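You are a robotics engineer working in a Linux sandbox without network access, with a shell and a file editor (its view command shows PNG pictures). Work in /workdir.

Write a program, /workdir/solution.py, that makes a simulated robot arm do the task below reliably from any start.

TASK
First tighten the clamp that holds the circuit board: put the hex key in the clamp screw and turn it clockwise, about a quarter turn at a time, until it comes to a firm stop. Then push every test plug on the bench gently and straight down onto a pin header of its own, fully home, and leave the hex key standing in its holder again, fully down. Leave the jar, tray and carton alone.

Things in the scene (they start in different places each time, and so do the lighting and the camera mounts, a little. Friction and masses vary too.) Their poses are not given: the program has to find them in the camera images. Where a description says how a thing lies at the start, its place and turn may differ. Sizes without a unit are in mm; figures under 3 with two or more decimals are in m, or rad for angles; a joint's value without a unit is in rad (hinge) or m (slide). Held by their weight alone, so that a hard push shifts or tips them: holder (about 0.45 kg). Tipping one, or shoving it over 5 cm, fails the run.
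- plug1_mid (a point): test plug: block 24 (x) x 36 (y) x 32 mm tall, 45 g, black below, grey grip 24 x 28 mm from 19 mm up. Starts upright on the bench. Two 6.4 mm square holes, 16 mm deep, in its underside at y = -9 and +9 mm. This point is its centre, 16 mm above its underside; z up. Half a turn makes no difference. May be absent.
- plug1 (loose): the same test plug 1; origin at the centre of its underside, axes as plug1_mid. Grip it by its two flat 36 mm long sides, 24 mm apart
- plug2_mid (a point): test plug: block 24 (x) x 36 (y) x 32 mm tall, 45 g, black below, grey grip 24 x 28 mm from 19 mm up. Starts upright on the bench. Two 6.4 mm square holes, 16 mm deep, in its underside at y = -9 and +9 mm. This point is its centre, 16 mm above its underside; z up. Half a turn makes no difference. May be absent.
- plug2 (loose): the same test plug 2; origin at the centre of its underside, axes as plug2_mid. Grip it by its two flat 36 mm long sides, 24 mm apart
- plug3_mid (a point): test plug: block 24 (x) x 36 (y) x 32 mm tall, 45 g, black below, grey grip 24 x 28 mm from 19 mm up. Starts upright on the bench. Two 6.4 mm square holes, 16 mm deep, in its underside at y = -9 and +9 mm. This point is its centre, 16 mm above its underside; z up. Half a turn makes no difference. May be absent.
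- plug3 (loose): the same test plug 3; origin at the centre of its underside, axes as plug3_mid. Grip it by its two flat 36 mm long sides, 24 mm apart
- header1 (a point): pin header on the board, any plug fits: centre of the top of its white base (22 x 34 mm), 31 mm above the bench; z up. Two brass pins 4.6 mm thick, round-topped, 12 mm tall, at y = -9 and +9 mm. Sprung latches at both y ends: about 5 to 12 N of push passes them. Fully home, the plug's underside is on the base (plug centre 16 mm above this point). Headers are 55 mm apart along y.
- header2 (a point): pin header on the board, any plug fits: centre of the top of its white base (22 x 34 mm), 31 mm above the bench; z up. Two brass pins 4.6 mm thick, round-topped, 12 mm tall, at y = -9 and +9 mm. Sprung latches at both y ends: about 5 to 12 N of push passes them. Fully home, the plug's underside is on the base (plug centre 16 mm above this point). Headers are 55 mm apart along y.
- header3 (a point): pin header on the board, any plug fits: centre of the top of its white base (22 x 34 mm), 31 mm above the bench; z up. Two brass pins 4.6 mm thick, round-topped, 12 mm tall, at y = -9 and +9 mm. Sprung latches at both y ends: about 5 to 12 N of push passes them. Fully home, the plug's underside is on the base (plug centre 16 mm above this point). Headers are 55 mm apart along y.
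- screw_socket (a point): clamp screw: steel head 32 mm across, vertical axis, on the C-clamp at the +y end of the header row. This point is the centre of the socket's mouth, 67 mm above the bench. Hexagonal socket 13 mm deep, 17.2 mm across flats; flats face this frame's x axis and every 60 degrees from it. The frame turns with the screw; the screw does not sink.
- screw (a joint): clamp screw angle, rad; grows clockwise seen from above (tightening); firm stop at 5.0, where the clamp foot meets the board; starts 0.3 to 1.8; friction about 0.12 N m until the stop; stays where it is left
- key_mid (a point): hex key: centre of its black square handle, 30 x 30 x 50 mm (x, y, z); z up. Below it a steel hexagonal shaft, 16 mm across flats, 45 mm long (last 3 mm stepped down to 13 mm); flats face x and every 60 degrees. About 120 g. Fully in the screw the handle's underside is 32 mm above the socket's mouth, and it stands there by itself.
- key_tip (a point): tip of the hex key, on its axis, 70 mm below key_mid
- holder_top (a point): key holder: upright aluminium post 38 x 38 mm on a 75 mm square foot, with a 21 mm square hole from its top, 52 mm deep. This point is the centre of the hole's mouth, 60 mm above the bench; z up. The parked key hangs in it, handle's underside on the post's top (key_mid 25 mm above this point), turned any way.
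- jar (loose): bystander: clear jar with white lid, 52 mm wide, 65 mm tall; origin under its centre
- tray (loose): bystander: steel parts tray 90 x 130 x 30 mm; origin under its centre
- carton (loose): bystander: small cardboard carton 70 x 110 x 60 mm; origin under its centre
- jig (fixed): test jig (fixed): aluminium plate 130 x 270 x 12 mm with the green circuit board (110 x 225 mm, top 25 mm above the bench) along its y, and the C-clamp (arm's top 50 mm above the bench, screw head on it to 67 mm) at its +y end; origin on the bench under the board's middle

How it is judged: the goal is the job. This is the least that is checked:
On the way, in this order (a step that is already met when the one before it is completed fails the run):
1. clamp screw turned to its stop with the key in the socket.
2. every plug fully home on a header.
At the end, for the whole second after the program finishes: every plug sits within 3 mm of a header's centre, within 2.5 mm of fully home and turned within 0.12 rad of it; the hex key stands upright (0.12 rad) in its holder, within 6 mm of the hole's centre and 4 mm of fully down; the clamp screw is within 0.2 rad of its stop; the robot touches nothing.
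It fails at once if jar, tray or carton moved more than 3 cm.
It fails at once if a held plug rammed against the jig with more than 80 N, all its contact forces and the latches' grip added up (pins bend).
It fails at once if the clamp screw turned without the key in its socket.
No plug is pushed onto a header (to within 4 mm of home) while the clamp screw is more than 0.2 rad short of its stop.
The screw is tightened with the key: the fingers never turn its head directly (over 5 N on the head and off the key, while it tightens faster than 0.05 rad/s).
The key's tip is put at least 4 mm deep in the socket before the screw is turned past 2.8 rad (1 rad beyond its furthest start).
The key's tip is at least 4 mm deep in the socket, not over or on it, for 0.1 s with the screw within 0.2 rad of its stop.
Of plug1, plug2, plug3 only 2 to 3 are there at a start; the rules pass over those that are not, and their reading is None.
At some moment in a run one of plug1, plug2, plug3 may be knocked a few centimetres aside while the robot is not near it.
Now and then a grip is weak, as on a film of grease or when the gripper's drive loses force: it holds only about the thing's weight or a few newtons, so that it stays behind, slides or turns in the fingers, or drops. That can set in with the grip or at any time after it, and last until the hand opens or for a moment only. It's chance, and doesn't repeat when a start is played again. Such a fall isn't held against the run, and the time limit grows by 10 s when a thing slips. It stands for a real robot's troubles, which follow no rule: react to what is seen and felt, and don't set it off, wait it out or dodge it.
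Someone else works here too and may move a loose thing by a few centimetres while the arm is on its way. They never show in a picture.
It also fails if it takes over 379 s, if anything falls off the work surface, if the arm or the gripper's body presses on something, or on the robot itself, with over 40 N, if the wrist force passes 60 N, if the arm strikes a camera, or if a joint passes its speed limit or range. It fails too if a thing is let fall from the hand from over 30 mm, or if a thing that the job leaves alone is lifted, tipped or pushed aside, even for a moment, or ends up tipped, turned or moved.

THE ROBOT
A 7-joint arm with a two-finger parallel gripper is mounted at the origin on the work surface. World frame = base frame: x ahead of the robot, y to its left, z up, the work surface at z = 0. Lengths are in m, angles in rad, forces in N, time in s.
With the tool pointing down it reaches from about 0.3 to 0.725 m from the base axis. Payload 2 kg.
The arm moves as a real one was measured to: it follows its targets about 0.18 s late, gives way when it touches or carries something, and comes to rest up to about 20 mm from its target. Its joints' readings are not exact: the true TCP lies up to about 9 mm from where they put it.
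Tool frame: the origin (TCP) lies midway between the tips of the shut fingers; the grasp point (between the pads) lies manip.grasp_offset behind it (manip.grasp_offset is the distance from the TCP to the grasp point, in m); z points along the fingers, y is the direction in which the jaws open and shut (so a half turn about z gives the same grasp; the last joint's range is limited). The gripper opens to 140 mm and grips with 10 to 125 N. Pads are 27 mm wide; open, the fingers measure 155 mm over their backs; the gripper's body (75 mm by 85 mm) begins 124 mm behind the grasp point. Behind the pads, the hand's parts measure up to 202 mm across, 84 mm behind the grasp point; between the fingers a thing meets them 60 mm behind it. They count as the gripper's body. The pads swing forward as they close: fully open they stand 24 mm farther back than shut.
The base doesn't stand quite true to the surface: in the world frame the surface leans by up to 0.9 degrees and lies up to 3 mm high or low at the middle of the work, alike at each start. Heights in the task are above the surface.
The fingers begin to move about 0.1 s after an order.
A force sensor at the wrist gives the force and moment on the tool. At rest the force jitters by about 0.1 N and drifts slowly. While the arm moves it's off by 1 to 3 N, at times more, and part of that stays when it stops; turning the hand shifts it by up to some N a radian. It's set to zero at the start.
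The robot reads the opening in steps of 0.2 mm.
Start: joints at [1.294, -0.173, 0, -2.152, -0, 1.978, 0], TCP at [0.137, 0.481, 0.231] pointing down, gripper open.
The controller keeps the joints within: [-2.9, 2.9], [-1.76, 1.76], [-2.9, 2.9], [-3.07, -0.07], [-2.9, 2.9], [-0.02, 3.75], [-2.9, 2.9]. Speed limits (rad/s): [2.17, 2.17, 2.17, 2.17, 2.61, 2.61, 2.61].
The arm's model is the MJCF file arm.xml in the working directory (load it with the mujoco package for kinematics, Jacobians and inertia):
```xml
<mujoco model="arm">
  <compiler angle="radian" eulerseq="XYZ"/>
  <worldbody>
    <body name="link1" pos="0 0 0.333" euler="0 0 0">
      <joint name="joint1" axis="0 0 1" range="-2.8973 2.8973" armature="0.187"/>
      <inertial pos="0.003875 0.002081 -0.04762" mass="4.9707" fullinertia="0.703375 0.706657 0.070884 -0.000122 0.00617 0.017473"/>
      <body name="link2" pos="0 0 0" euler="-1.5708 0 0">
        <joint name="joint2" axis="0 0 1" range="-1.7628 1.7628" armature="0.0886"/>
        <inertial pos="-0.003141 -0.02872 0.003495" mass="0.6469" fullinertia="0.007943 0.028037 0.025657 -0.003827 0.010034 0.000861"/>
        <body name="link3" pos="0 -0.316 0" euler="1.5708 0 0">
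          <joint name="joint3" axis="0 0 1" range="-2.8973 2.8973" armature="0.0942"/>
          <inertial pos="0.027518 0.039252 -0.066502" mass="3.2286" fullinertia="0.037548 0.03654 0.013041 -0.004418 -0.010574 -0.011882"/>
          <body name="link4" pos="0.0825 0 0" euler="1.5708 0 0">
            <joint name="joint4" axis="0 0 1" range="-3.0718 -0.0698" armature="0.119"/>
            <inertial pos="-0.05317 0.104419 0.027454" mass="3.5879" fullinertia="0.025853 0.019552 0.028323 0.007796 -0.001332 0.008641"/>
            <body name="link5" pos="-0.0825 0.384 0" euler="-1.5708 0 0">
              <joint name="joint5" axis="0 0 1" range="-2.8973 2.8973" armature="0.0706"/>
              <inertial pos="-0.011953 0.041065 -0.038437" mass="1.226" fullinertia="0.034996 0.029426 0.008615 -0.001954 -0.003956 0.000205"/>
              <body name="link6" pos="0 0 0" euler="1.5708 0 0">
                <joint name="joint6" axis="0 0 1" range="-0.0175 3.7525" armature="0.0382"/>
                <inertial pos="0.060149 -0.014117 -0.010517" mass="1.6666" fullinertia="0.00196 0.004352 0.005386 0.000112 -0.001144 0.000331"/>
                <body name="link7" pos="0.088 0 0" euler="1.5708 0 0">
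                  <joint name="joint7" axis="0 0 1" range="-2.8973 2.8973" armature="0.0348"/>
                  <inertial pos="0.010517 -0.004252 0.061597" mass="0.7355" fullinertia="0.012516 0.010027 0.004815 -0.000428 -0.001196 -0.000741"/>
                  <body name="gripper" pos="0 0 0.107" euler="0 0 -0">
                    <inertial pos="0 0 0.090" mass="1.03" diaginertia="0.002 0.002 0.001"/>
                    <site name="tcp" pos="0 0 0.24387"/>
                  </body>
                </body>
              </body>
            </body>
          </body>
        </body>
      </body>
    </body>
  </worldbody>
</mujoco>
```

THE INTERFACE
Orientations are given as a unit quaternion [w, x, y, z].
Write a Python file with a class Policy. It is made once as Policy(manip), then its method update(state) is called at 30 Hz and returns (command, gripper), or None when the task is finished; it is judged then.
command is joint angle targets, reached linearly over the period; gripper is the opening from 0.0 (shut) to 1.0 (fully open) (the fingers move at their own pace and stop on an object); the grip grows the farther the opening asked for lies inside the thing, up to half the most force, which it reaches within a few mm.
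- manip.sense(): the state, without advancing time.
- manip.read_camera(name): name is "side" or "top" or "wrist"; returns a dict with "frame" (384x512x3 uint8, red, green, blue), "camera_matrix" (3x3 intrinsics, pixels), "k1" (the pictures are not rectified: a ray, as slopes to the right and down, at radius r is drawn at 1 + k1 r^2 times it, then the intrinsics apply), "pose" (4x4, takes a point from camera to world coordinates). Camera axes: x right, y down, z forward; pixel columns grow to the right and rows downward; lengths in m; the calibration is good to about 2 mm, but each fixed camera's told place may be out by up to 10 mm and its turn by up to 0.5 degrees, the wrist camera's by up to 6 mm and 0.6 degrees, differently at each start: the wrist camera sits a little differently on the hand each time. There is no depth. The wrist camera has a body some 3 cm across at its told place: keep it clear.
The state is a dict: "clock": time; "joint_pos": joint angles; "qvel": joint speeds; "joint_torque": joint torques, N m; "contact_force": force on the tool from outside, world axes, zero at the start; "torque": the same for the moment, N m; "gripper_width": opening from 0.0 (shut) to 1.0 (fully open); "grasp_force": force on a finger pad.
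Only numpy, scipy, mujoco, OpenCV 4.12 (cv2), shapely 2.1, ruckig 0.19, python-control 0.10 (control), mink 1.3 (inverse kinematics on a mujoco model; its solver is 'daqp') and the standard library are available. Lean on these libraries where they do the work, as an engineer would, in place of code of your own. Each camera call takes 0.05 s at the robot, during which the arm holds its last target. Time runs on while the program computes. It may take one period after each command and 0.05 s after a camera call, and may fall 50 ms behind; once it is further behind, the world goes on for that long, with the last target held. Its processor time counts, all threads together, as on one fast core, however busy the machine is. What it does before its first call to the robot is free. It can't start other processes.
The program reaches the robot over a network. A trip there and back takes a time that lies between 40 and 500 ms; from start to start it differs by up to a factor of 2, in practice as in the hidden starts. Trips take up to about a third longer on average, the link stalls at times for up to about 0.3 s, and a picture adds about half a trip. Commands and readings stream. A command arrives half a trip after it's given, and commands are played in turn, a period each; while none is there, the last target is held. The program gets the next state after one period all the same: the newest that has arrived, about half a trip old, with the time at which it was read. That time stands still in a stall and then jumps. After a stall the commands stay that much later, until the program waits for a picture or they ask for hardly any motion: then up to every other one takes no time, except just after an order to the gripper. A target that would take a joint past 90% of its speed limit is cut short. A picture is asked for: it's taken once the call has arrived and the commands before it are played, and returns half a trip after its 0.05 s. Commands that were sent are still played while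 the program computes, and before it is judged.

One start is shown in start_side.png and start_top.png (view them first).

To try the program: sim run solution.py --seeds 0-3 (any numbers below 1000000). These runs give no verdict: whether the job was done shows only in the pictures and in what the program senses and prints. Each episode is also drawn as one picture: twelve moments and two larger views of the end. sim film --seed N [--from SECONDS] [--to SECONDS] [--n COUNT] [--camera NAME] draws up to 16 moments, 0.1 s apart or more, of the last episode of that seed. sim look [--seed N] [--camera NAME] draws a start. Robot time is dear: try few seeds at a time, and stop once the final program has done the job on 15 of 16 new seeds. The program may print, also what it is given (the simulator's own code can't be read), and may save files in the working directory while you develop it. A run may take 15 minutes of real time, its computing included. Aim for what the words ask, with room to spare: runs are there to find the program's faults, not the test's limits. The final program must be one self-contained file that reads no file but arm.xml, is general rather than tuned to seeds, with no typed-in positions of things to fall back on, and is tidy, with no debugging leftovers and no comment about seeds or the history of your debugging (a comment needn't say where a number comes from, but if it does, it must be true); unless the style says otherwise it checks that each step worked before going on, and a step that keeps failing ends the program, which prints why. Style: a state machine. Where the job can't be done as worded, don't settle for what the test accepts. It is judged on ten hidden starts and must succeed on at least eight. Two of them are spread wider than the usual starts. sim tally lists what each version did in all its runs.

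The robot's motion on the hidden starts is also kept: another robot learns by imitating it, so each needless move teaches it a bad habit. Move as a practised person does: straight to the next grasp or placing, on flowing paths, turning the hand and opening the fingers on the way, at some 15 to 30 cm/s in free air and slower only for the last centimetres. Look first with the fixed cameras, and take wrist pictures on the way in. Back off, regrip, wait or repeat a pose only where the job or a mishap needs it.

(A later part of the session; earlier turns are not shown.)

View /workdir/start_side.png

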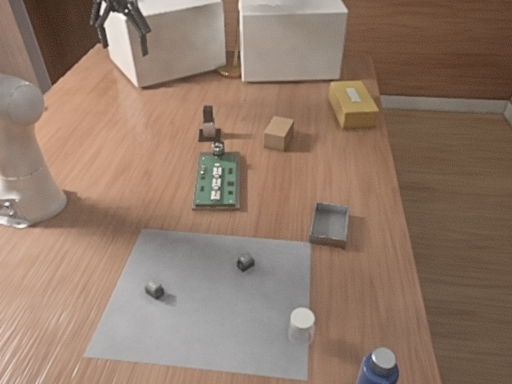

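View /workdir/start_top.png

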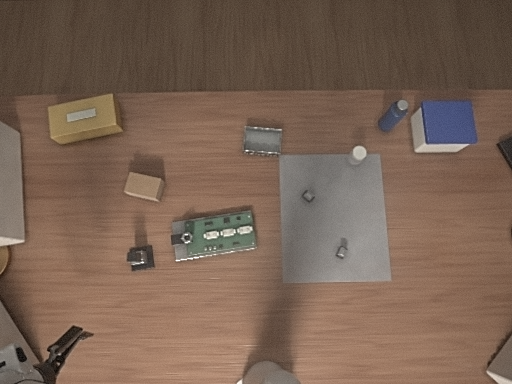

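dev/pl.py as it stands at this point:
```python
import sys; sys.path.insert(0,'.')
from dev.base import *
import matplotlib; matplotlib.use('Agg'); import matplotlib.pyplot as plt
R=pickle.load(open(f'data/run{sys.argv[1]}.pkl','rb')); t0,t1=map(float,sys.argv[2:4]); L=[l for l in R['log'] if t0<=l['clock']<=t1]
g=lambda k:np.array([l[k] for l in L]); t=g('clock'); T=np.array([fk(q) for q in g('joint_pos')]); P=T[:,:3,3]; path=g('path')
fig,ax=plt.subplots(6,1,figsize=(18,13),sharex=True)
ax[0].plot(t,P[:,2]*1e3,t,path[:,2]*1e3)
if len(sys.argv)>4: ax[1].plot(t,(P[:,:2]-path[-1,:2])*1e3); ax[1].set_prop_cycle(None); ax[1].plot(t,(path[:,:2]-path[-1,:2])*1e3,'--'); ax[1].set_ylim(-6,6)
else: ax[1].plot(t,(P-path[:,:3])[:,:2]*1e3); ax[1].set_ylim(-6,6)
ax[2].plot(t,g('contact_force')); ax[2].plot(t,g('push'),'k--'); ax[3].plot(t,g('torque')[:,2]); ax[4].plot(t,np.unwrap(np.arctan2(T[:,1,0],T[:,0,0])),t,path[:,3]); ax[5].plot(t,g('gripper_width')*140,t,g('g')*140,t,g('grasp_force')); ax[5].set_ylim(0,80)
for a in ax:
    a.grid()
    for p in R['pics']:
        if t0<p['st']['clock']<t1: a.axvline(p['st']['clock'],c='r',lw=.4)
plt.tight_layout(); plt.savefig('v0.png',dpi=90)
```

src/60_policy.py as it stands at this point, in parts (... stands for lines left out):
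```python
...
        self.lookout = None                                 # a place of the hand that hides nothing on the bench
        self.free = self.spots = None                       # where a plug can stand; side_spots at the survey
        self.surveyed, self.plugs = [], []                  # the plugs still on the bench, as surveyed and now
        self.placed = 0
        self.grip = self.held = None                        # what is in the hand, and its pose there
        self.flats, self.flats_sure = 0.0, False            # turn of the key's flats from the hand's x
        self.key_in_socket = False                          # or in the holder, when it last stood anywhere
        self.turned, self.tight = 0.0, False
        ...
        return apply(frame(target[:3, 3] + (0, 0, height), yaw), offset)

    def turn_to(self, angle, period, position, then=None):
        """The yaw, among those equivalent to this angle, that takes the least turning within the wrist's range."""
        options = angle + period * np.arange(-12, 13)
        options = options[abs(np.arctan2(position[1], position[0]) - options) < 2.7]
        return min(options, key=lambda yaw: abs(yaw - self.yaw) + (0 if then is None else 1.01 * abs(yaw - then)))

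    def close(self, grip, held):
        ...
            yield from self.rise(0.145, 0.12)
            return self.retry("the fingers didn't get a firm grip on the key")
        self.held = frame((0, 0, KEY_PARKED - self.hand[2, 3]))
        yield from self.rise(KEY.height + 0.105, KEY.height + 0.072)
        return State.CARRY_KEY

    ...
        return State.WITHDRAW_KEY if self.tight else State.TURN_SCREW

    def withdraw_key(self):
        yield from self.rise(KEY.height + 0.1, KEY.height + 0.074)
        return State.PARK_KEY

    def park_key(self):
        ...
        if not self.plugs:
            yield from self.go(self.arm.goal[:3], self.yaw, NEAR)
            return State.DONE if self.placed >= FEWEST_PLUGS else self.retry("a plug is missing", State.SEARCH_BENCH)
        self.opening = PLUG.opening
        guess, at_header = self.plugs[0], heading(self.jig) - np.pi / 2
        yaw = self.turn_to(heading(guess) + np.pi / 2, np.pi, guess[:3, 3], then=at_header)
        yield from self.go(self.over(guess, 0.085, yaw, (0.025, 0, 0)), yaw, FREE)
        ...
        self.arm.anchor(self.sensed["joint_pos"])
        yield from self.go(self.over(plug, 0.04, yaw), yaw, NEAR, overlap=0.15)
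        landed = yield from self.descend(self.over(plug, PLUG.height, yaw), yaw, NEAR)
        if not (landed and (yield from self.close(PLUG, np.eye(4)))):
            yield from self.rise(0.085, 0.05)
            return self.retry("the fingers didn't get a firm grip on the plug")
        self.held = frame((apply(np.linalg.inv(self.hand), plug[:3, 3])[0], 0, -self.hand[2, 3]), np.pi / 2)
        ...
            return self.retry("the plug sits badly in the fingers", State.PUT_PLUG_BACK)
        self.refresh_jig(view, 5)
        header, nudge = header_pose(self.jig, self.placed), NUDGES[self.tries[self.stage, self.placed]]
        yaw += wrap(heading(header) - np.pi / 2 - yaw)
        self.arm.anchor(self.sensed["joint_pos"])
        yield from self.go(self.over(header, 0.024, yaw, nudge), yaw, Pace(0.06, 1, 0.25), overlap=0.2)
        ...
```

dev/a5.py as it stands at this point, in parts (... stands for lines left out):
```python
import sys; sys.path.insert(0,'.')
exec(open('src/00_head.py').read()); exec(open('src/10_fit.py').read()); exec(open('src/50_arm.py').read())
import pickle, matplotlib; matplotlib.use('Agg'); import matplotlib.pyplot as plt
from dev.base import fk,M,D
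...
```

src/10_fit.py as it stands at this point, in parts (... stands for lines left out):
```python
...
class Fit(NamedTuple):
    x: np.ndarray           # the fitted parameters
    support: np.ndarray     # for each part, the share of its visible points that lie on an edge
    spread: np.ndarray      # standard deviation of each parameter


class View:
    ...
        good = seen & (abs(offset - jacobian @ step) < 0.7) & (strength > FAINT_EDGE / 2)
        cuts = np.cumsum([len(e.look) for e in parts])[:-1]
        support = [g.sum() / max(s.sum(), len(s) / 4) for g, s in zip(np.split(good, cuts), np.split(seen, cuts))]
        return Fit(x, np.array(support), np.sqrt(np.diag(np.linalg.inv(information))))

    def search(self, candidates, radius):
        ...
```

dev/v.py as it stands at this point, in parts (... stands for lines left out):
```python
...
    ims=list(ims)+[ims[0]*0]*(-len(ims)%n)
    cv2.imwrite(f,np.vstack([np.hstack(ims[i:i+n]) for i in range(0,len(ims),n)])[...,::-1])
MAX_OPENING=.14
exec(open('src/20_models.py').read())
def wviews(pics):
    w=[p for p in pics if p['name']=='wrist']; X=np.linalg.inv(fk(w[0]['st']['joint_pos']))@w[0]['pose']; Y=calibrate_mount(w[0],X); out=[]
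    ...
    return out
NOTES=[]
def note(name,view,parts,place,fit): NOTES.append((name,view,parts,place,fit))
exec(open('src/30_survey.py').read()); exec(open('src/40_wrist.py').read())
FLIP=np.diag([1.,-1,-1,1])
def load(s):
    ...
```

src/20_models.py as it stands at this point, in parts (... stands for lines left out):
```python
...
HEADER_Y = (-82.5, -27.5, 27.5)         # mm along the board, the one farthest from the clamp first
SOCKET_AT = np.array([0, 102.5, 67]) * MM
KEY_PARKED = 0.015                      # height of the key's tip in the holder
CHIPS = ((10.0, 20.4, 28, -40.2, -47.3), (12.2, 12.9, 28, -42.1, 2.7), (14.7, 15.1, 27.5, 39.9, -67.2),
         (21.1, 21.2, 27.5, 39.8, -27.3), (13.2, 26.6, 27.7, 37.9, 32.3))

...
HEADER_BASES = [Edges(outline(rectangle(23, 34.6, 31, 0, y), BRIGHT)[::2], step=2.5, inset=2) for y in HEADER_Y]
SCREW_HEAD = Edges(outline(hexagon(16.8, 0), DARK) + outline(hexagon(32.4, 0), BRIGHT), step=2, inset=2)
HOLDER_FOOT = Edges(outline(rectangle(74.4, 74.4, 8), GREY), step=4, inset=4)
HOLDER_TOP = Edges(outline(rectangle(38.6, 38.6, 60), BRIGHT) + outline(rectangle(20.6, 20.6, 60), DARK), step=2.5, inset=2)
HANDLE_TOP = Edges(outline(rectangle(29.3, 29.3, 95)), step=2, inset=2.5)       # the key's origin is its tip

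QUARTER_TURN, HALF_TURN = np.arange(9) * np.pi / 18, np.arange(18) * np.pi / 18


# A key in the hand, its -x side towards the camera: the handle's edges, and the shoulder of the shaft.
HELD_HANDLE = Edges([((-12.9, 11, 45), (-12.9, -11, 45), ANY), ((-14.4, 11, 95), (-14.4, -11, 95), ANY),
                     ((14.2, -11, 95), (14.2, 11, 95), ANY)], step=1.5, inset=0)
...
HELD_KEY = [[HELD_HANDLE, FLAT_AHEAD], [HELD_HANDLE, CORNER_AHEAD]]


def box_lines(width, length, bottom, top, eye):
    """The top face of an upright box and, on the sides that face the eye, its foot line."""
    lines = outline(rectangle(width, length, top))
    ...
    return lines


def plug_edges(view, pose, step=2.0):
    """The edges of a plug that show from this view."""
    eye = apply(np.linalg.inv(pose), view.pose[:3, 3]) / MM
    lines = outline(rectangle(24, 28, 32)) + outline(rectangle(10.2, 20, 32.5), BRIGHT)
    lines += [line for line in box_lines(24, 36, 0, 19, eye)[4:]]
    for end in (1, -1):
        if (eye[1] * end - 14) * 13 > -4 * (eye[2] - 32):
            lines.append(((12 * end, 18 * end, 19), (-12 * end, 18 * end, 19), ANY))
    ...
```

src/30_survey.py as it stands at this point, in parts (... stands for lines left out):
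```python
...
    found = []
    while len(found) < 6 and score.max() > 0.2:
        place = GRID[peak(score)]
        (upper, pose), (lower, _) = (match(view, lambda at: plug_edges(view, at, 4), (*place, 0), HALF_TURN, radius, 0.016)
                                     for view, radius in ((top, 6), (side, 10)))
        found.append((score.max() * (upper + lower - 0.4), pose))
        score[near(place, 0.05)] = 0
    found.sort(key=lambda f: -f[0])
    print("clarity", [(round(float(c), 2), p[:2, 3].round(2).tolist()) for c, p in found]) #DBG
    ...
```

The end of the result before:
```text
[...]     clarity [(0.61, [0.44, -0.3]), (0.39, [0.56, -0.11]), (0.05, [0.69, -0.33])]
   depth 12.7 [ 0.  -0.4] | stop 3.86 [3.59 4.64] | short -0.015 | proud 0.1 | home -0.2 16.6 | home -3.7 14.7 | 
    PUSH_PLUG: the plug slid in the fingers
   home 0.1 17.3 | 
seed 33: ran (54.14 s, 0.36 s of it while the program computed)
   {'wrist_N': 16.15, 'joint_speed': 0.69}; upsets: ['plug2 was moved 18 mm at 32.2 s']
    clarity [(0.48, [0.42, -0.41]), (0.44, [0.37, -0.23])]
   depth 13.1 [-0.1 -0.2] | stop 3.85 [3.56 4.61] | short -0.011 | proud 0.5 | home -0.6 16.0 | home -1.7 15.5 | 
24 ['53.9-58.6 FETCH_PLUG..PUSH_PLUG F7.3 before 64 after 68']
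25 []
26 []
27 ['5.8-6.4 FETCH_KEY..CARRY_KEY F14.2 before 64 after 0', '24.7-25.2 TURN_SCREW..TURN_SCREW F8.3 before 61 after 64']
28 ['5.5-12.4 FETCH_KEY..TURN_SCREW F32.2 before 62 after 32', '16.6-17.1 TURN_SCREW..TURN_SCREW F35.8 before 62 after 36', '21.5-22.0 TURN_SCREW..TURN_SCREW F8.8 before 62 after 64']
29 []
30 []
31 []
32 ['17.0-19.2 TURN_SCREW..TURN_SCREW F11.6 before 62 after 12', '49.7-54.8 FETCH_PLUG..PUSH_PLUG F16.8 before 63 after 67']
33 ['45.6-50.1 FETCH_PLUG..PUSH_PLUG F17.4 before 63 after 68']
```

```bash
cd /workdir; grep drawn o.txt; sim tally | tail -8
```

```bash
cd /workdir; cp $(ls -t pics/film_*_24.png | head -1) v.png; python dev/pl.py 25 0 70
```

View /workdir/v.png

View /workdir/v0.png

```text
seed 24 drawn, picture: /workdir/pics/film_67_24.png
seed 25 drawn, picture: /workdir/pics/film_67_25.png
seed 26 drawn, picture: /workdir/pics/film_67_26.png
seed 27 drawn, picture: /workdir/pics/film_67_27.png
seed 28 drawn, picture: /workdir/pics/film_67_28.png
seed 29 drawn, picture: /workdir/pics/film_67_29.png
seed 30 drawn, picture: /workdir/pics/film_67_30.png
seed 31 drawn, picture: /workdir/pics/film_67_31.png
seed 32 drawn, picture: /workdir/pics/film_67_32.png
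seed 33 drawn, picture: /workdir/pics/film_67_33.png
version 6, dev/cur.py: 2 runs, on seeds 2-3; peak wrist force 6 N, highest fall 0 mm, largest shift of a thing to be left alone 0 mm
version 7, dev/cur.py: 3 runs, on seeds 2-4; peak wrist force 14 N, highest fall 0 mm, largest shift of a thing to be left alone 0 mm
version 8, dev/cur.py: 8 runs, on seeds 5-12; peak wrist force 17 N, highest fall 0 mm, largest shift of a thing to be left alone 7 mm
version 9, dev/cur.py: 6 runs, on seeds 6,11-15; peak wrist force 20 N, highest fall 0 mm, largest shift of a thing to be left alone 0 mm
version 10, dev/cur.py: 2 runs, on seeds 15-16; peak wrist force 16 N, highest fall 0 mm, largest shift of a thing to be left alone 0 mm
version 11, dev/cur.py: 4 runs, on seeds 17-20; peak wrist force 17 N, highest fall 0 mm, largest shift of a thing to be left alone 0 mm
version 12, dev/cur.py: 10 runs, on seeds 24-33; peak wrist force 17 N, highest fall 0 mm, largest shift of a thing to be left alone 0 mm
The program as it stands hasn't run.
```

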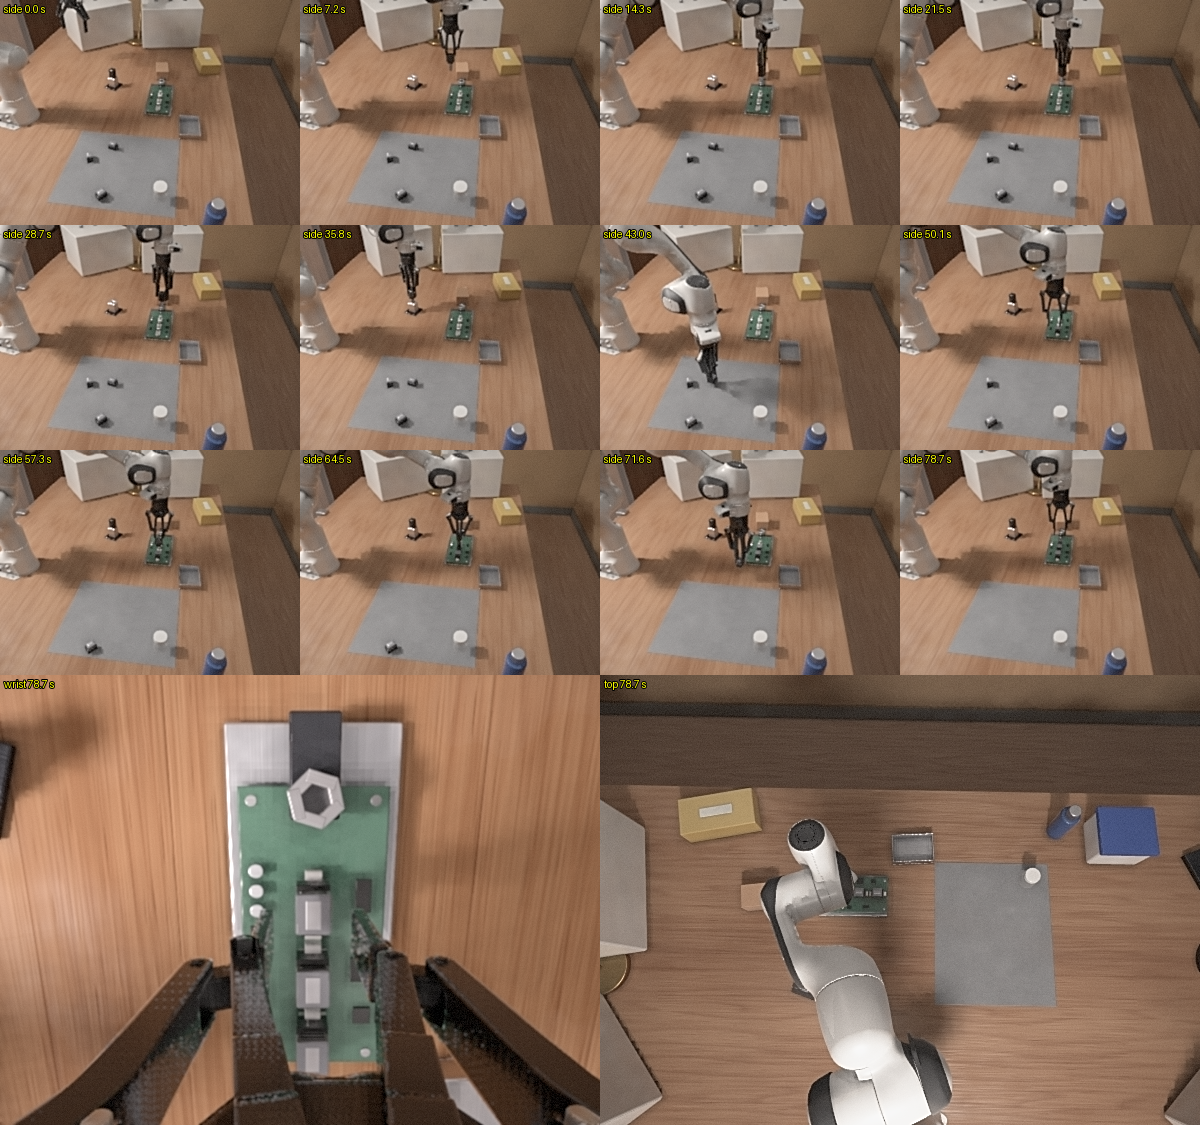

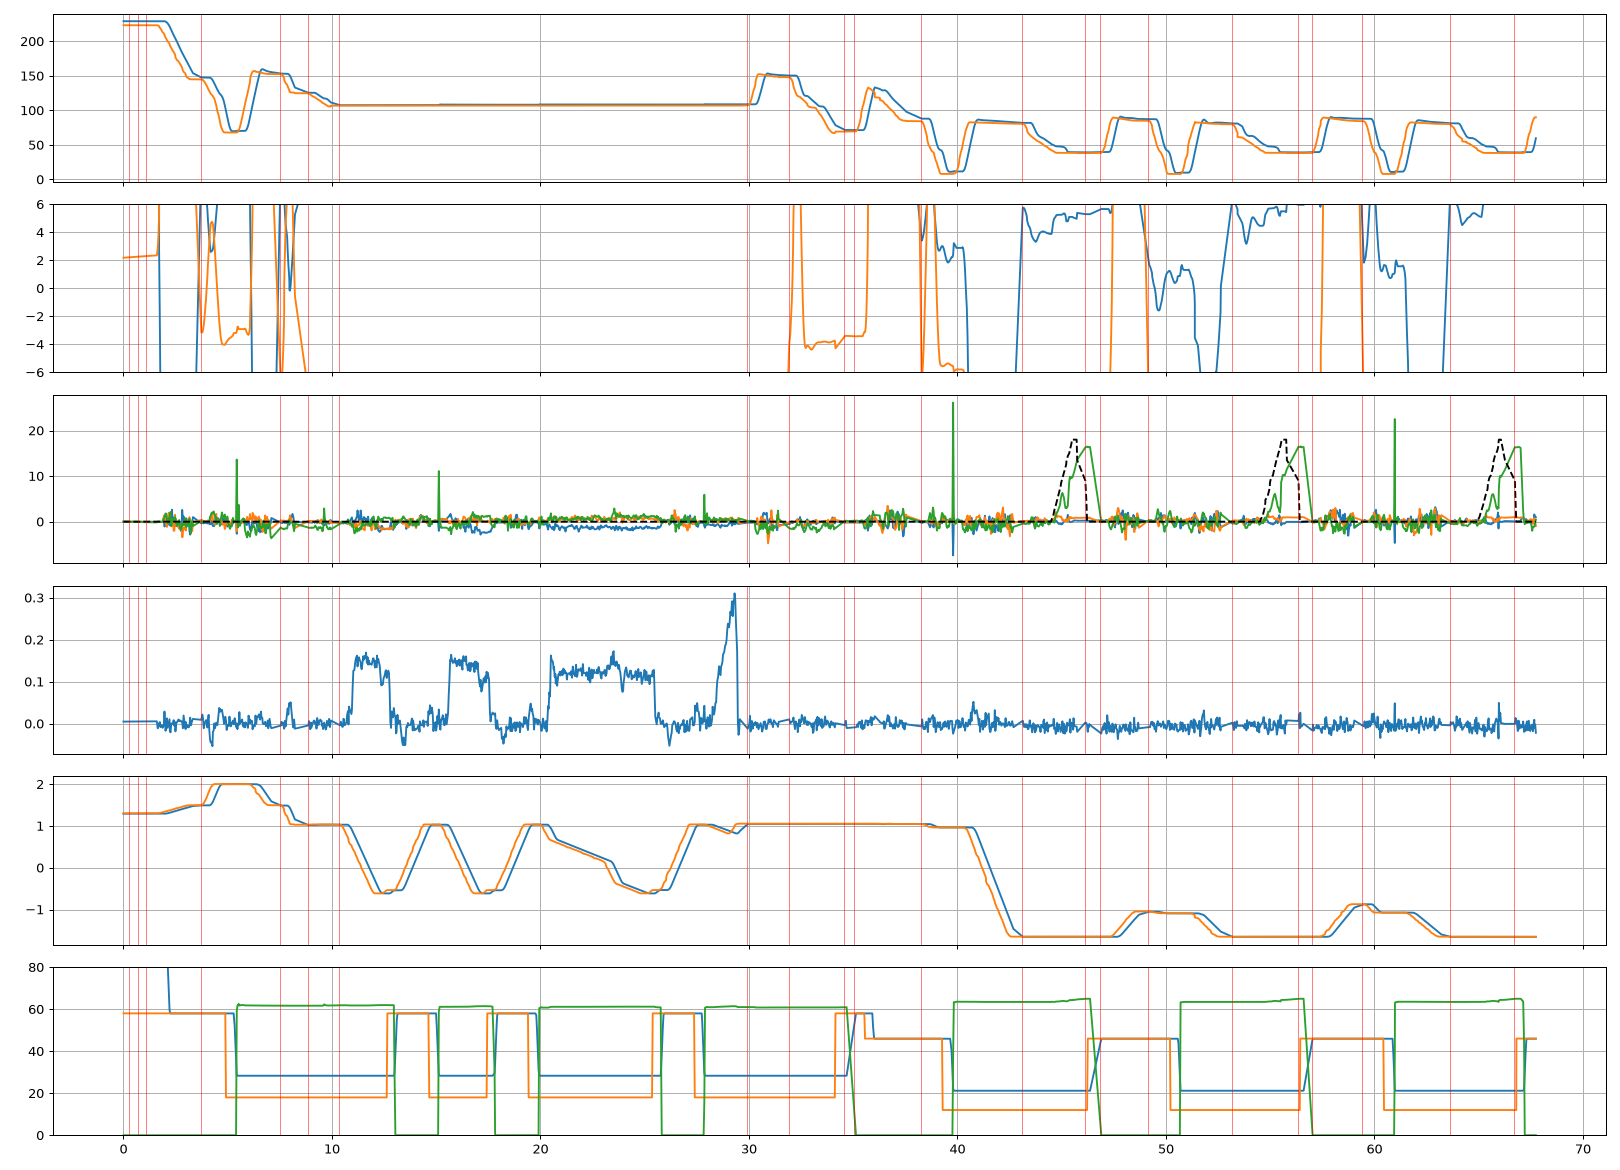

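```bash
cd /workdir; python - <<'P'
from dev.ed import F
f=F('src/60_policy.py')
f.rep('''        """The yaw, among those equivalent to this angle, that takes the least turning within the wrist's range."""
''','''        """Of the yaws equivalent to this angle and in the wrist's range, the one that takes the least turning."""
''')
f.rep('''        return min(options, key=lambda yaw: abs''','''        if not len(options):
            return self.turn_to(angle, period / 2, position, then)
        return min(options, key=lambda yaw: abs''')
f.rep("yaw += wrap(heading(header) - np.pi / 2 - yaw)","yaw += wrap(heading(header) - np.pi / 2 - yaw, np.pi)")
f.rep("self.rise(KEY.height + 0.105, KEY.height + 0.072)","self.rise(KEY.height + 0.105, KEY.height + 0.083)")
f.rep("        yield from self.rise(KEY.height + 0.1, KEY.height + 0.074)\n","        yield from self.rise(0.105 - self.held[2, 3], 0.083 - self.held[2, 3])\n")
f.rep("        self.opening = PLUG.opening\n","        self.opening = PLUG.width + 0.009 if self.cramped else PLUG.opening\n")
f.rep('''        if not (landed and (yield from self.close(PLUG, np.eye(4)))):
''','''        self.cramped = not landed
        if not (landed and (yield from self.close(PLUG, np.eye(4)))):
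''')
f.rep('''        self.placed = 0
''','''        self.placed = 0
        self.cramped = False                                # a finger came down on something beside the plug
''')
f=F('src/10_fit.py')
f.rep("    spread: np.ndarray      # standard deviation of each parameter\n","")
f.rep(", np.sqrt(np.diag(np.linalg.inv(information))))",")")
f=F('src/20_models.py')
f.between("def box_lines","def plug_edges","")
f.rep("    lines += [line for line in box_lines(24, 36, 0, 19, eye)[4:]]\n","""    for start, stop, kind in outline(rectangle(24, 36, 0)):
        middle = np.add(start, stop)[:2] / 2
        if (eye[:2] - middle) @ middle > 0:
            lines.append((start, stop, kind))
""")
f.between("HOLDER_TOP = ","# A key in the hand",'''HOLDER_TOP = Edges(outline(rectangle(38.6, 38.6, 60), BRIGHT) + outline(rectangle(20.6, 20.6, 60), DARK), 2.5, 2)
HANDLE_TOP = Edges(outline(rectangle(29.3, 29.3, 95)), step=2, inset=2.5)       # the key's origin is its tip

QUARTER_TURN, HALF_TURN = np.arange(9) * np.pi / 18, np.arange(18) * np.pi / 18

''')
f.rep("CHIPS = ((10.0","# The chips on the board: width, length, height above the bench, x and y, in mm.\nCHIPS = ((10.0")
f=F('src/30_survey.py')
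f.between("        (upper, pose), (lower, _) = ","        found.append((score.max()",'''        (upper, pose), (lower, _) = (
            match(view, functools.partial(plug_edges, view, step=4), (*place, 0), HALF_TURN, radius, 0.016)
            for view, radius in ((top, 6), (side, 10)))
''')
P
cat src/[0-6]*.py | grep -v '#DBG' > solution.py
python - <<'P'
import re,ast,collections
s=open('solution.py').read(); t=ast.parse(s)
c=collections.Counter(re.findall(r'[A-Za-z_]\w*',s))
names={n.id for n in ast.walk(t) if isinstance(n,ast.Name) and isinstance(n.ctx,ast.Store)}|{n.name for n in ast.walk(t) if isinstance(n,(ast.FunctionDef,ast.ClassDef))}|{n.attr for n in ast.walk(t) if isinstance(n,ast.Attribute) and isinstance(n.ctx,ast.Store)}
print([n for n in names if c[n]==1])
for fn in ast.walk(t):
    if isinstance(fn,ast.FunctionDef):
        st={n.id for n in ast.walk(fn) if isinstance(n,ast.Name) and isinstance(n.ctx,ast.Store)}|{a.arg for a in fn.args.args}; ld={n.id for n in ast.walk(fn) if isinstance(n,ast.Name) and isinstance(n.ctx,ast.Load)}
        if st-ld-{'_','self'}: print(fn.name,st-ld-{'_','self'})
print([(i+1,len(l)) for i,l in enumerate(s.split('\n')) if len(l)>120 or l!=l.rstrip()], len(s.split('\n')))
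P
sed -n '/^# -* the job/,$p' solution.py
```

```text
['carry_key', 'insert_key', 'fetch_plug', 'max_velocity', 'tamp_plug', 'push_plug', 'max_jerk', 'withdraw_key', 'search_bench', 'put_plug_back', 'regrip_key', 'turn_screw', 'max_acceleration', 'fetch_key', 'target_position', 'park_key']
[] 1265
# ---------------------------------------------------------------- the job

class Grip(NamedTuple):
    width: float        # of the thing between the pads
    height: float       # of the fingertips above the thing's lowest point
    opening: float      # on the way in and out
    weight: float


KEY, PLUG = Grip(0.030, 0.053, 0.058, 1.2), Grip(0.024, 0.008, 0.046, 0.45)

SOCKET_DEPTH = 0.013
SCREW_STOP, SCREW_START = 5.0, (0.3, 1.8)       # rad, clockwise from the jig's x
STOP_TORQUE = 0.09      # N m above the running torque
WIND_UP = 0.08          # rad by which the key gives under the running torque
PLUG_TOP = 0.030        # the hand's height above a header when the shut fingers press on a plug at home
PLUG_PUSH = 18.0        # N
FIRM = 20.0             # N on a pad, below which a grip is weak
BUMP = 7.0              # N that ends a descent
MAX_TRIES = 6
FEWEST_PLUGS = 2
TURN, FEEL, SEAT = Pace(0.05, 1.1, 0.3), Pace(0.05, 0.2, 0.15), Pace(0.02, 0.5, 0.15)

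TIPS = np.arange(-3, 4) * 0.08                  # rad by which a thing may have tipped between the pads
SLID = np.arange(-0.038, 0.03, 0.002)           # m by which it may have slid between them
PUSHED_UP = np.arange(0.006, 0.05, 0.002)

# Shifts (hand frame) for successive tries at a hole, should the pictures be a little off.
NUDGES = MM * np.array([(0, 0, 0), (-0.6, 0, 0), (0.6, 0, 0), (0, 0, 0), (0, 0.7, 0), (0, -0.7, 0), (-0.6, 0, 0)])


class State(Enum):
    SURVEY = auto()
    FETCH_KEY = auto()
    CARRY_KEY = auto()
    INSERT_KEY = auto()
    TURN_SCREW = auto()
    REGRIP_KEY = auto()
    WITHDRAW_KEY = auto()
    PARK_KEY = auto()
    FETCH_PLUG = auto()
    PUSH_PLUG = auto()
    TAMP_PLUG = auto()
    PUT_PLUG_BACK = auto()
    SEARCH_BENCH = auto()
    DONE = auto()


class GiveUp(Exception):
    """A step keeps failing."""


class Lost(Exception):
    """The fingers have closed on nothing."""


class Policy:
    def __init__(self, manip):
        self.manip, self.arm = manip, Arm()
        self.opening = MAX_OPENING
        self.sensed = None
        self.told_mount = self.mount = None                 # the wrist camera in the tool frame
        self.jig = self.socket = self.holder = None
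        self.lookout = None                                 # a place of the hand that hides nothing on the bench
        self.free = self.spots = None                       # where a plug can stand; side_spots at the survey
        self.surveyed, self.plugs = [], []                  # the plugs still on the bench, as surveyed and now
        self.placed = 0
        self.cramped = False                                # a finger came down on something beside the plug
        self.grip = self.held = None                        # what is in the hand, and its pose there
        self.flats, self.flats_sure = 0.0, False            # turn of the key's flats from the hand's x
        self.key_in_socket = False                          # or in the holder, when it last stood anywhere
        self.turned, self.tight = 0.0, False                # how far the key has been turned in the socket
        self.square = 0.0                                   # a yaw of the hand that is square with its handle
        self.stops = []                                     # turns of the key at which the stop may come
        self.running_torque, self.stroke_start = 0.15, 0.0
        self.tries = collections.Counter()
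        self.stage = State.SURVEY
        self.steps = self.survey()

    def update(self, state):
        self.sensed = state
        while self.stage is not State.DONE:
            try:
                next(self.steps)
                return self.arm.command(self.sensed["joint_pos"]), self.opening / MAX_OPENING
            except StopIteration as finished:
                self.enter(finished.value)
            except Lost:
                self.steps = self.recover()
            except GiveUp as reason:
                print(f"Giving up in {self.stage.name}: {reason}")
                self.stage = State.DONE
        return None

    def enter(self, stage):
        self.stage = stage
        if stage is not State.DONE:
            self.steps = getattr(self, stage.name.lower())()

    def retry(self, reason, stage=None):
        """Count a failure of this step, and name the state to go on with."""
        key = self.stage, self.placed
        self.tries[key] += 1
        if self.tries[key] > MAX_TRIES:
            raise GiveUp(reason)
        print(f"{self.stage.name}: {reason}")
        return stage or self.stage

    # ------------------------------------------------------------ senses

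    @property
    def hand(self):
        return self.arm.hand(self.sensed["joint_pos"])

    @property
    def width(self):
        return self.sensed["gripper_width"] * MAX_OPENING

    @property
    def yaw(self):
        return self.arm.goal[3]

    def fixed_view(self, name):
        shot = self.manip.read_camera(name)
        return View(shot, BASE @ shot["pose"])

    def look(self):
        """A wrist picture and the hand's pose in it. All commands have been played by then."""
        shot = self.manip.read_camera("wrist")
        self.sensed = self.manip.sense()
        self.check_grip()
        told = shot["pose"] @ np.linalg.inv(self.told_mount)
        tool = self.hand @ FLIP @ np.linalg.inv(self.arm.tool(self.sensed["joint_pos"])) @ told
        return View(shot, tool @ self.mount), tool @ FLIP

    def hide_hand(self, view, hand):
        """Mask the fingers and what they hold."""
        for hull in finger_hulls(self.width):
            view.hide(apply(hand @ FLIP, hull))
        for hull in {KEY: KEY_HULLS, PLUG: [PLUG_HULL], None: []}[self.grip]:
            view.hide(apply(hand @ self.held, hull))

    def refresh_jig(self, view, radius):
        for index in range(self.placed):
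            view.hide(apply(header_pose(self.jig, index), PLUG_HULL))
        seen = see_jig(view, self.jig, radius, range(self.placed, 3))
        if seen:
            self.jig, self.socket = seen
        return bool(seen)

    def survey_plugs(self, top, side, reach):
        """List the plugs on the bench, the nearest to the board first."""
        self.free = clear_bench(self.jig, FULL_REACH) & ~covered(self.holder, 0.14, 0.14) & ~find_tray(top, self.jig)
        found = find_plugs(top, side, self.free & clear_bench(self.jig, reach))[:len(HEADER_Y) - self.placed]
        self.surveyed = sorted(found, key=lambda plug: apart(plug, self.jig))
        self.plugs, self.spots = list(self.surveyed), side_spots(side)

    def refresh_held(self, view, hand, models, slides, tips=()):
        """Update the pose of the thing in the hand; each model's score, or None if it isn't made out."""
        seen = see_held(view, hand, self.held, models, slides, tips)
        self.held, scores = seen or (self.held, None)
        self.hide_hand(view, hand)
        return scores

    def track_plugs(self):
        self.plugs = follow_plugs(self.surveyed, self.spots, side_spots(self.fixed_view("side")), self.free)

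    def count_turn(self, square):
        """The key's handle has come round to this yaw."""
        self.turned += self.square - square
        self.square = square

    def check_grip(self):
        if self.grip and self.width < self.grip.width - 0.008:
            raise Lost

    # ------------------------------------------------------------ motions

    def wait(self, seconds):
        for _ in range(round(seconds / DT)):
            self.check_grip()
            yield

    def go(self, position, yaw, pace, overlap=0.0):
        """Move the hand; return when `overlap` seconds are left, for the next move to blend in."""
        self.arm.move(position, yaw, pace)
        while self.arm.time_left > overlap:
            yield from self.wait(DT)

    def rise(self, top, clear, pace=NEAR):
        """Head straight up for one height of the hand, and return on passing another."""
        self.arm.move((*self.arm.goal[:2], top), self.yaw, pace)
        while self.arm.path[2] < clear and self.arm.legs:
            yield from self.wait(DT)

    def descend(self, position, yaw, pace, limit=BUMP):
        """Like go, but stops and returns False if the hand is pushed up."""
        self.arm.move(position, yaw, pace)
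        forces = collections.deque([0.0] * 3, 3)
        while self.arm.legs:
            forces.append(self.sensed["contact_force"][2] + self.arm.load)
            if min(forces) > limit:
                self.arm.anchor(self.sensed["joint_pos"])
                return False
            yield from self.wait(DT)
        return True

    def press(self, force, seconds):
        for self.arm.push in np.linspace(self.arm.push, force, round(seconds / DT) + 1)[1:]:
            yield from self.wait(DT)

    def over(self, target, height, yaw, shift=(0, 0, 0)):
        """Where the hand goes to have the held thing's origin this high above the target."""
        offset = np.subtract(shift, self.held[:3, 3] if self.grip else 0)
        return apply(frame(target[:3, 3] + (0, 0, height), yaw), offset)

    def turn_to(self, angle, period, position, then=None):
        """Of the yaws equivalent to this angle and in the wrist's range, the one that takes the least turning."""
        options = angle + period * np.arange(-12, 13)
        options = options[abs(np.arctan2(position[1], position[0]) - options) < 2.7]
        if not len(options):
            return self.turn_to(angle, period / 2, position, then)
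        return min(options, key=lambda yaw: abs(yaw - self.yaw) + (0 if then is None else 1.01 * abs(yaw - then)))

    def close(self, grip, held):
        """Close the fingers; True if they hold the thing squarely and firmly."""
        self.opening = grip.width - 0.012
        for _ in range(round(1.5 / DT)):
            yield
            if self.width < grip.width + 0.003 and self.sensed["grasp_force"] > 12:
                self.grip, self.held, self.arm.load = grip, held, grip.weight
                return True
            if self.width < self.opening + 0.002:
                break
        self.opening = grip.opening
        yield from self.wait(0.3)
        return False

    def release(self, glance=False):
        """Let go; with glance, see meanwhile whether the plugs on the bench have been moved."""
        self.opening = self.grip.opening
        self.grip = self.held = None
        self.arm.load = self.arm.push = 0.0
        if glance and self.plugs:
            yield from self.wait(0.15)
            self.track_plugs()
        else:
            yield from self.wait(0.3)

    # ------------------------------------------------------------ states

    def survey(self):
        """Find everything with the fixed cameras, and calibrate the wrist camera."""
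        top, side = self.fixed_view("top"), self.fixed_view("side")
        shot = self.manip.read_camera("wrist")
        self.sensed = self.manip.sense()
        self.arm.anchor(self.sensed["joint_pos"])
        self.told_mount = np.linalg.inv(self.arm.tool(self.sensed["joint_pos"])) @ shot["pose"]
        self.mount = calibrate_mount(shot, self.told_mount)
        self.jig = find_board(top)
        self.holder = None if self.jig is None else find_holder(top, self.jig)
        if self.mount is None or self.holder is None:
            yield from self.wait(0.3)
            return self.retry("the finger pads, the board or the key holder can't be made out")
        self.lookout = self.arm.goal
        self.survey_plugs(top, side, USUAL_REACH)
        return State.FETCH_KEY

    def fetch_key(self):
        self.opening = KEY.opening
        at_screw = heading(self.jig) + np.pi / 2
        yaw = self.turn_to(at_screw, 2 * np.pi, self.holder[:3, 3])
        yield from self.go(self.over(self.holder, 0.145, yaw, (0.015, 0, 0)), yaw, FREE)
        view, hand = self.look()
        self.hide_hand(view, hand)
        seen = see_holder(view, self.holder, with_key=True)
        if not seen:
            self.relocate_holder()
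            return self.retry("the key isn't seen in its holder")
        self.holder, key = seen
        if self.tight:
            return State.FETCH_PLUG
        yaw = self.turn_to(heading(key), np.pi / 2, key[:3, 3])
        yield from self.go(self.over(key, 0.105, yaw), yaw, NEAR, overlap=0.2)
        landed = yield from self.descend(self.over(key, KEY.height, yaw), yaw, NEAR)
        if not (landed and (yield from self.close(KEY, frame((0, 0, -KEY.height))))):
            yield from self.rise(0.145, 0.12)
            return self.retry("the fingers didn't get a firm grip on the key")
        self.held = frame((0, 0, KEY_PARKED - self.hand[2, 3]))
        yield from self.rise(KEY.height + 0.105, KEY.height + 0.083)
        return State.CARRY_KEY

    def relocate_holder(self):
        found = find_holder(self.fixed_view("top"), self.jig)
        self.holder = self.holder if found is None else found

    def carry_key(self):
        """Stop just short of the screw, where both the socket and the key's shaft show."""
        yaw = self.turn_to(heading(self.jig) + np.pi / 2, 2 * np.pi, self.jig[:3, 3])
        yield from self.go(self.over(self.jig @ frame(SOCKET_AT), 0.033, yaw, (0.027, 0, 0)), yaw, FREE)
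        view, hand = self.look()
        scores = self.refresh_held(view, hand, HELD_KEY, SLID, TIPS)
        if not (self.refresh_jig(view, 40) and scores):
            return self.retry("the screw or the key in the hand can't be made out")
        if abs(self.held[0, 2]) > 0.05:
            return self.retry("the key has tipped in the fingers", State.PARK_KEY)
        self.flats, self.flats_sure = np.pi / 6 * np.argmax(scores), np.ptp(scores) > 0.08
        return State.INSERT_KEY

    def insert_key(self):
        tried = self.tries[self.stage, self.placed]
        flats = self.flats + np.pi / 6 * (tried in ((3, 6) if self.flats_sure else (1, 3, 6)))
        yaw = self.turn_to(heading(self.socket) - flats, np.pi / 3, self.socket[:3, 3])
        self.arm.anchor(self.sensed["joint_pos"])
        if tried:
            yield from self.go((*self.arm.goal[:2], self.over(self.socket, 0.004, yaw)[2]), self.yaw, CREEP, 0.1)
        yield from self.go(self.over(self.socket, 0.006, yaw), yaw, NEAR)
        view, hand = self.look()
        self.hide_hand(view, hand)
        self.refresh_jig(view, 3)
        self.arm.anchor(self.sensed["joint_pos"])
        yield from self.go(self.over(self.socket, 0.002, yaw, NUDGES[tried]), yaw, SEAT, overlap=0.15)
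        yield from self.descend(self.over(self.socket, -SOCKET_DEPTH - 0.001, yaw, NUDGES[tried]), yaw, SEAT, 5)
        view, hand = self.look()
        self.refresh_held(view, hand, [[HELD_HANDLE]], PUSHED_UP)
        depth = self.socket[2, 3] - (hand @ self.held)[2, 3]
        self.arm.anchor(self.sensed["joint_pos"])
        if depth < 0.008:
            again = State.WITHDRAW_KEY if tried == 3 else None      # park it, for a fresh grip and a fresh look
            return self.retry(f"the key went only {depth / MM:.1f} mm into the socket", again)
        self.stroke_start = self.square = yaw
        self.key_in_socket = True
        if self.turned == 0:
            angles = (heading(self.jig) - heading(self.socket)) % (np.pi / 3) + np.pi / 3 * np.arange(2, -2, -1)
            self.stops = [SCREW_STOP - a for a in angles if SCREW_START[0] - 0.08 < a < SCREW_START[1] + 0.08]
        return State.TURN_SCREW

    def turn_screw(self):
        """One quarter turn: brisk where the stop can't be, slow enough to feel it in time where it can."""
        start, place, stroke = self.yaw, self.arm.goal[:3], np.pi / 2 + WIND_UP
        marks = [stop + margin - self.turned for stop in self.stops for margin in (0, 0.5)][:-1] or [0]
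        legs = [(min(mark, stroke), pace) for mark, pace in zip(marks + [stroke], itertools.cycle((TURN, FEEL)))]
        legs = [(angle, pace) for angle, pace in legs if angle > 0]
        torques = []
        for _ in range(round(15 / DT)):
            if legs and self.arm.time_left < 0.15:
                angle, pace = legs.pop(0)
                self.arm.move(place, start - angle, pace)
            yield from self.wait(DT)
            torques.append(self.sensed["torque"][2])
            if self.width > KEY.width + 0.003:
                self.arm.halt()
                self.count_turn(min(start, self.yaw + 0.45))
                yield from self.release()
                return self.retry("the key turned in the fingers", State.REGRIP_KEY)
            if len(torques) > 15 and np.median(torques[-3:]) > self.running_torque + STOP_TORQUE:
                return (yield from self.ease_off())
            if not legs and not self.arm.legs and (pace is TURN or abs(wrap(heading(self.hand) - self.yaw)) < 0.02):
                break
        running = np.median(torques[len(torques) // 2:])
        yield from self.go(place, self.yaw + WIND_UP, TURN, overlap=0.1)
        if self.turned == 0:
            if running < 0.04:
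                yield from self.rise(place[2] + 0.04, place[2] + 0.02)
                return self.retry("the key turns without driving the screw", State.CARRY_KEY)
            self.running_torque = running
        self.count_turn(self.yaw)
        if self.turned > 3 * np.pi:
            raise GiveUp("the screw doesn't come to a stop")
        return State.REGRIP_KEY

    def ease_off(self):
        """The key has met something firm: take the torque off, and see if the head stands as at its stop."""
        self.arm.halt()
        self.count_turn(self.yaw + wrap(heading(self.hand) - self.yaw) + 2 * WIND_UP)
        yield from self.go(self.arm.goal[:3], self.square, TURN)
        view, hand = self.look()
        self.hide_hand(view, hand)
        seen = see_jig(view, self.jig, 3, range(3))
        short = wrap(SCREW_STOP + heading(seen[1]) - heading(seen[0]), np.pi / 3) if seen else 0
        if not -0.15 < short < 0.1 or self.turned < SCREW_STOP - SCREW_START[1] - 0.3:
            return self.retry("the key stuck before the screw's stop", State.REGRIP_KEY)
        self.tight = True
        if self.sensed["grasp_force"] < FIRM:
            return self.retry("the grip is too weak to draw the key out", State.REGRIP_KEY)
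        return State.WITHDRAW_KEY

    def regrip_key(self):
        """Take a fresh grip on the key where it stands in the socket, up to a quarter turn farther back."""
        if self.grip:
            yield from self.release()
        else:
            view, hand = self.look()
            self.hide_hand(view, hand)
            score, key = match(view, lambda _: HANDLE_TOP, self.socket[:3, 3] - (0, 0, SOCKET_DEPTH),
                               np.arange(30) * np.pi / 60, 10, 0.095)
            if score < 0.3:
                raise GiveUp("the key has fallen, and doesn't stand in the socket")
            self.count_turn(self.square + wrap(heading(key) - self.square, np.pi / 2))
        yaw = self.square = self.stroke_start + wrap(self.square - self.stroke_start, np.pi / 2)
        place = self.over(self.socket, KEY.height - SOCKET_DEPTH, yaw)
        yield from self.go((*place[:2], self.arm.goal[2]), yaw, NEAR, overlap=0.15)
        yield from self.go(place, yaw, NEAR)
        if not (yield from self.close(KEY, frame((0, 0, -KEY.height)))):
            return self.retry("the fingers didn't get a firm grip on the key")
        self.held = frame((0, 0, self.socket[2, 3] - SOCKET_DEPTH - self.hand[2, 3]))
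        return State.WITHDRAW_KEY if self.tight else State.TURN_SCREW

    def withdraw_key(self):
        yield from self.rise(0.105 - self.held[2, 3], 0.083 - self.held[2, 3])
        return State.PARK_KEY

    def park_key(self):
        yaw = self.yaw
        yield from self.go(self.over(self.holder, 0.095, yaw, (0.022, 0, 0)), yaw, FREE)
        view, hand = self.look()
        self.refresh_held(view, hand, HELD_KEY, SLID, TIPS)
        seen = see_holder(view, self.holder, with_key=False)
        if not seen:
            self.relocate_holder()
            return self.retry("the holder isn't seen")
        self.holder, post = seen
        self.key_in_socket = False
        self.arm.anchor(self.sensed["joint_pos"])
        yield from self.go(self.over(post, 0.066, yaw), yaw, NEAR, overlap=0.1)
        if (yield from self.descend(self.over(post, 0.050, yaw), yaw, CREEP, 4)):
            yield from self.descend(self.over(post, KEY_PARKED - 0.002, yaw), yaw, Pace(0.05, 1, 0.3), 4)
        view, hand = self.look()
        self.refresh_held(view, hand, [[HELD_HANDLE]], PUSHED_UP)
        proud = (hand @ self.held)[2, 3] - KEY_PARKED
        self.arm.anchor(self.sensed["joint_pos"])
        if proud > 0.02:
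            yield from self.rise(hand[2, 3] - proud + 0.08, hand[2, 3] - proud + 0.055)
            return self.retry(f"the key stands {proud / MM:.0f} mm proud of the holder")
        yield from self.release(glance=True)
        yield from self.rise(0.135, 0.113)
        return State.FETCH_PLUG if self.tight and proud < 0.004 else State.FETCH_KEY

    def fetch_plug(self):
        if not self.plugs:
            yield from self.go(self.arm.goal[:3], self.yaw, NEAR)
            return State.DONE if self.placed >= FEWEST_PLUGS else self.retry("a plug is missing", State.SEARCH_BENCH)
        self.opening = PLUG.width + 0.009 if self.cramped else PLUG.opening
        guess, at_header = self.plugs[0], heading(self.jig) - np.pi / 2
        yaw = self.turn_to(heading(guess) + np.pi / 2, np.pi, guess[:3, 3], then=at_header)
        yield from self.go(self.over(guess, 0.085, yaw, (0.025, 0, 0)), yaw, FREE)
        view, hand = self.look()
        self.hide_hand(view, hand)
        view.hide(apply(self.jig, JIG_HULL))
        plug = see_plug(view, guess)
        if plug is None or not self.free[near(plug[:2, 3], 0.015)].any():
            self.track_plugs()
            moved = apart(self.plugs[0], guess) > 0.02
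            return self.retry("no plug stands where one was expected", None if moved else State.SEARCH_BENCH)
        nearest = np.argmin([apart(known, plug) for known in self.plugs])
        self.plugs.pop(nearest)
        self.plugs.insert(0, plug)
        self.surveyed.insert(0, self.surveyed.pop(nearest))
        yaw = self.turn_to(heading(plug) + np.pi / 2, np.pi, plug[:3, 3], then=at_header)
        self.arm.anchor(self.sensed["joint_pos"])
        yield from self.go(self.over(plug, 0.04, yaw), yaw, NEAR, overlap=0.15)
        landed = yield from self.descend(self.over(plug, PLUG.height, yaw), yaw, NEAR)
        self.cramped = not landed
        if not (landed and (yield from self.close(PLUG, np.eye(4)))):
            yield from self.rise(0.085, 0.05)
            return self.retry("the fingers didn't get a firm grip on the plug")
        self.held = frame((apply(np.linalg.inv(self.hand), plug[:3, 3])[0], 0, -self.hand[2, 3]), np.pi / 2)
        yield from self.rise(PLUG.height + 0.075, PLUG.height + 0.04)
        return State.PUSH_PLUG

    def push_plug(self):
        yaw = self.turn_to(heading(self.jig) - np.pi / 2, 2 * np.pi, self.jig[:3, 3])
        yield from self.go(self.over(header_pose(self.jig, self.placed), 0.042, yaw), yaw, FREE)
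        view, hand = self.look()
        seen = self.refresh_held(view, hand, [[plug_edges(view, hand @ self.held, 1.5)]], SLID, TIPS)
        if not seen or abs(self.held[0, 2]) > 0.07 or abs(self.held[0, 3]) > 0.006 or self.held[2, 3] < -0.02:
            return self.retry("the plug sits badly in the fingers", State.PUT_PLUG_BACK)
        self.refresh_jig(view, 5)
        header, nudge = header_pose(self.jig, self.placed), NUDGES[self.tries[self.stage, self.placed]]
        yaw += wrap(heading(header) - np.pi / 2 - yaw, np.pi)
        self.arm.anchor(self.sensed["joint_pos"])
        yield from self.go(self.over(header, 0.024, yaw, nudge), yaw, Pace(0.06, 1, 0.25), overlap=0.2)
        view, hand, proud = yield from self.push_home(self.over(header, 0, yaw, nudge), yaw)
        before = self.held[2, 3]
        self.refresh_held(view, hand, [[plug_edges(view, hand @ self.held, 1.5)]], PUSHED_UP)
        slid = self.held[2, 3] - before
        if proud > 0.009:
            yield from self.rise(hand[2, 3] + 0.03, hand[2, 3] + 0.02)
            again = State.PUT_PLUG_BACK if self.tries[self.stage, self.placed] % 2 else None
            return self.retry(f"the plug stopped {proud / MM:.1f} mm short of home", again)
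        if abs(proud) > 0.002 or slid > 0.003:
            yield from self.release()
            return self.retry("the plug slid in the fingers", State.TAMP_PLUG)
        return (yield from self.leave_plug())

    def push_home(self, home, yaw):
        """Push past the latches. Returns a picture, the hand's pose and how far above home it stopped firmly."""
        yield from self.go(home, yaw, SEAT, overlap=0.3)
        yield from self.press(PLUG_PUSH, 1.0)
        yield from self.wait(0.2)
        view, hand = self.look()
        firm = self.sensed["contact_force"][2] > 0.7 * PLUG_PUSH
        self.arm.anchor(self.sensed["joint_pos"])
        yield from self.press(0, 0.15)
        return view, hand, hand[2, 3] - home[2] if firm else -np.inf

    def leave_plug(self):
        self.placed += 1
        del self.plugs[0], self.surveyed[0]
        if self.grip:
            yield from self.release(glance=True)
        yield from self.rise(0.09, 0.068)
        return State.FETCH_PLUG

    def tamp_plug(self):
        """Press on top of a plug that stands on its pins, with the fingers shut: that takes no grip."""
        header, yaw = header_pose(self.jig, self.placed), self.yaw
        yield from self.go(self.over(header, PLUG_TOP + 0.022, yaw), yaw, NEAR)
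        self.opening = 0.0
        yield from self.wait(0.5)
        yield from self.go(self.over(header, PLUG_TOP + 0.014, yaw), yaw, CREEP, overlap=0.15)
        _, _, proud = yield from self.push_home(self.over(header, PLUG_TOP, yaw), yaw)
        if proud < -0.004:
            return self.retry("the plug isn't on its header", State.SEARCH_BENCH)
        if proud > 0.002:
            return self.retry(f"the plug stands {proud / MM:.1f} mm short of home")
        return (yield from self.leave_plug())

    def put_plug_back(self):
        """Stand the plug where it was taken from, to grip it afresh."""
        place, yaw = self.plugs[0], self.yaw
        yaw = self.turn_to(heading(place) + np.pi / 2, np.pi, place[:3, 3])
        yield from self.go(self.over(place, 0.07, yaw), yaw, FREE, overlap=0.2)
        yield from self.go(self.over(place, 0.025, yaw), yaw, NEAR, overlap=0.1)
        yield from self.descend((*self.arm.goal[:2], PLUG.height - 0.003), yaw, CREEP, 3)
        yield from self.release()
        yield from self.rise(0.085, 0.05)
        return State.FETCH_PLUG

    def search_bench(self):
        """Take the arm out of the fixed cameras' way and survey the plugs afresh."""
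        expected = len(self.plugs)
        yield from self.rise(self.lookout[2], 0.15, FREE)
        yield from self.go(self.lookout[:3], self.lookout[3], FREE)
        self.survey_plugs(self.fixed_view("top"), self.fixed_view("side"), FULL_REACH)
        if len(self.plugs) < expected:
            return self.retry("a plug can't be found on the bench", State.FETCH_PLUG)
        return State.FETCH_PLUG

    def recover(self):
        """The thing has slipped out of the hand: go back to where it last stood."""
        grip = self.grip
        self.arm.halt()
        yield from self.release()
        if grip is PLUG:
            yield from self.rise(0.09, 0.07)
            return self.retry("the plug slipped out", State.FETCH_PLUG)
        yield from self.rise(0.17, 0.16)
        if not self.key_in_socket:
            return self.retry("the key slipped out", State.FETCH_KEY)
        yield from self.go(self.over(self.socket, 0.1, self.yaw), self.yaw, FREE)
        return self.retry("the key slipped out", State.REGRIP_KEY)
```

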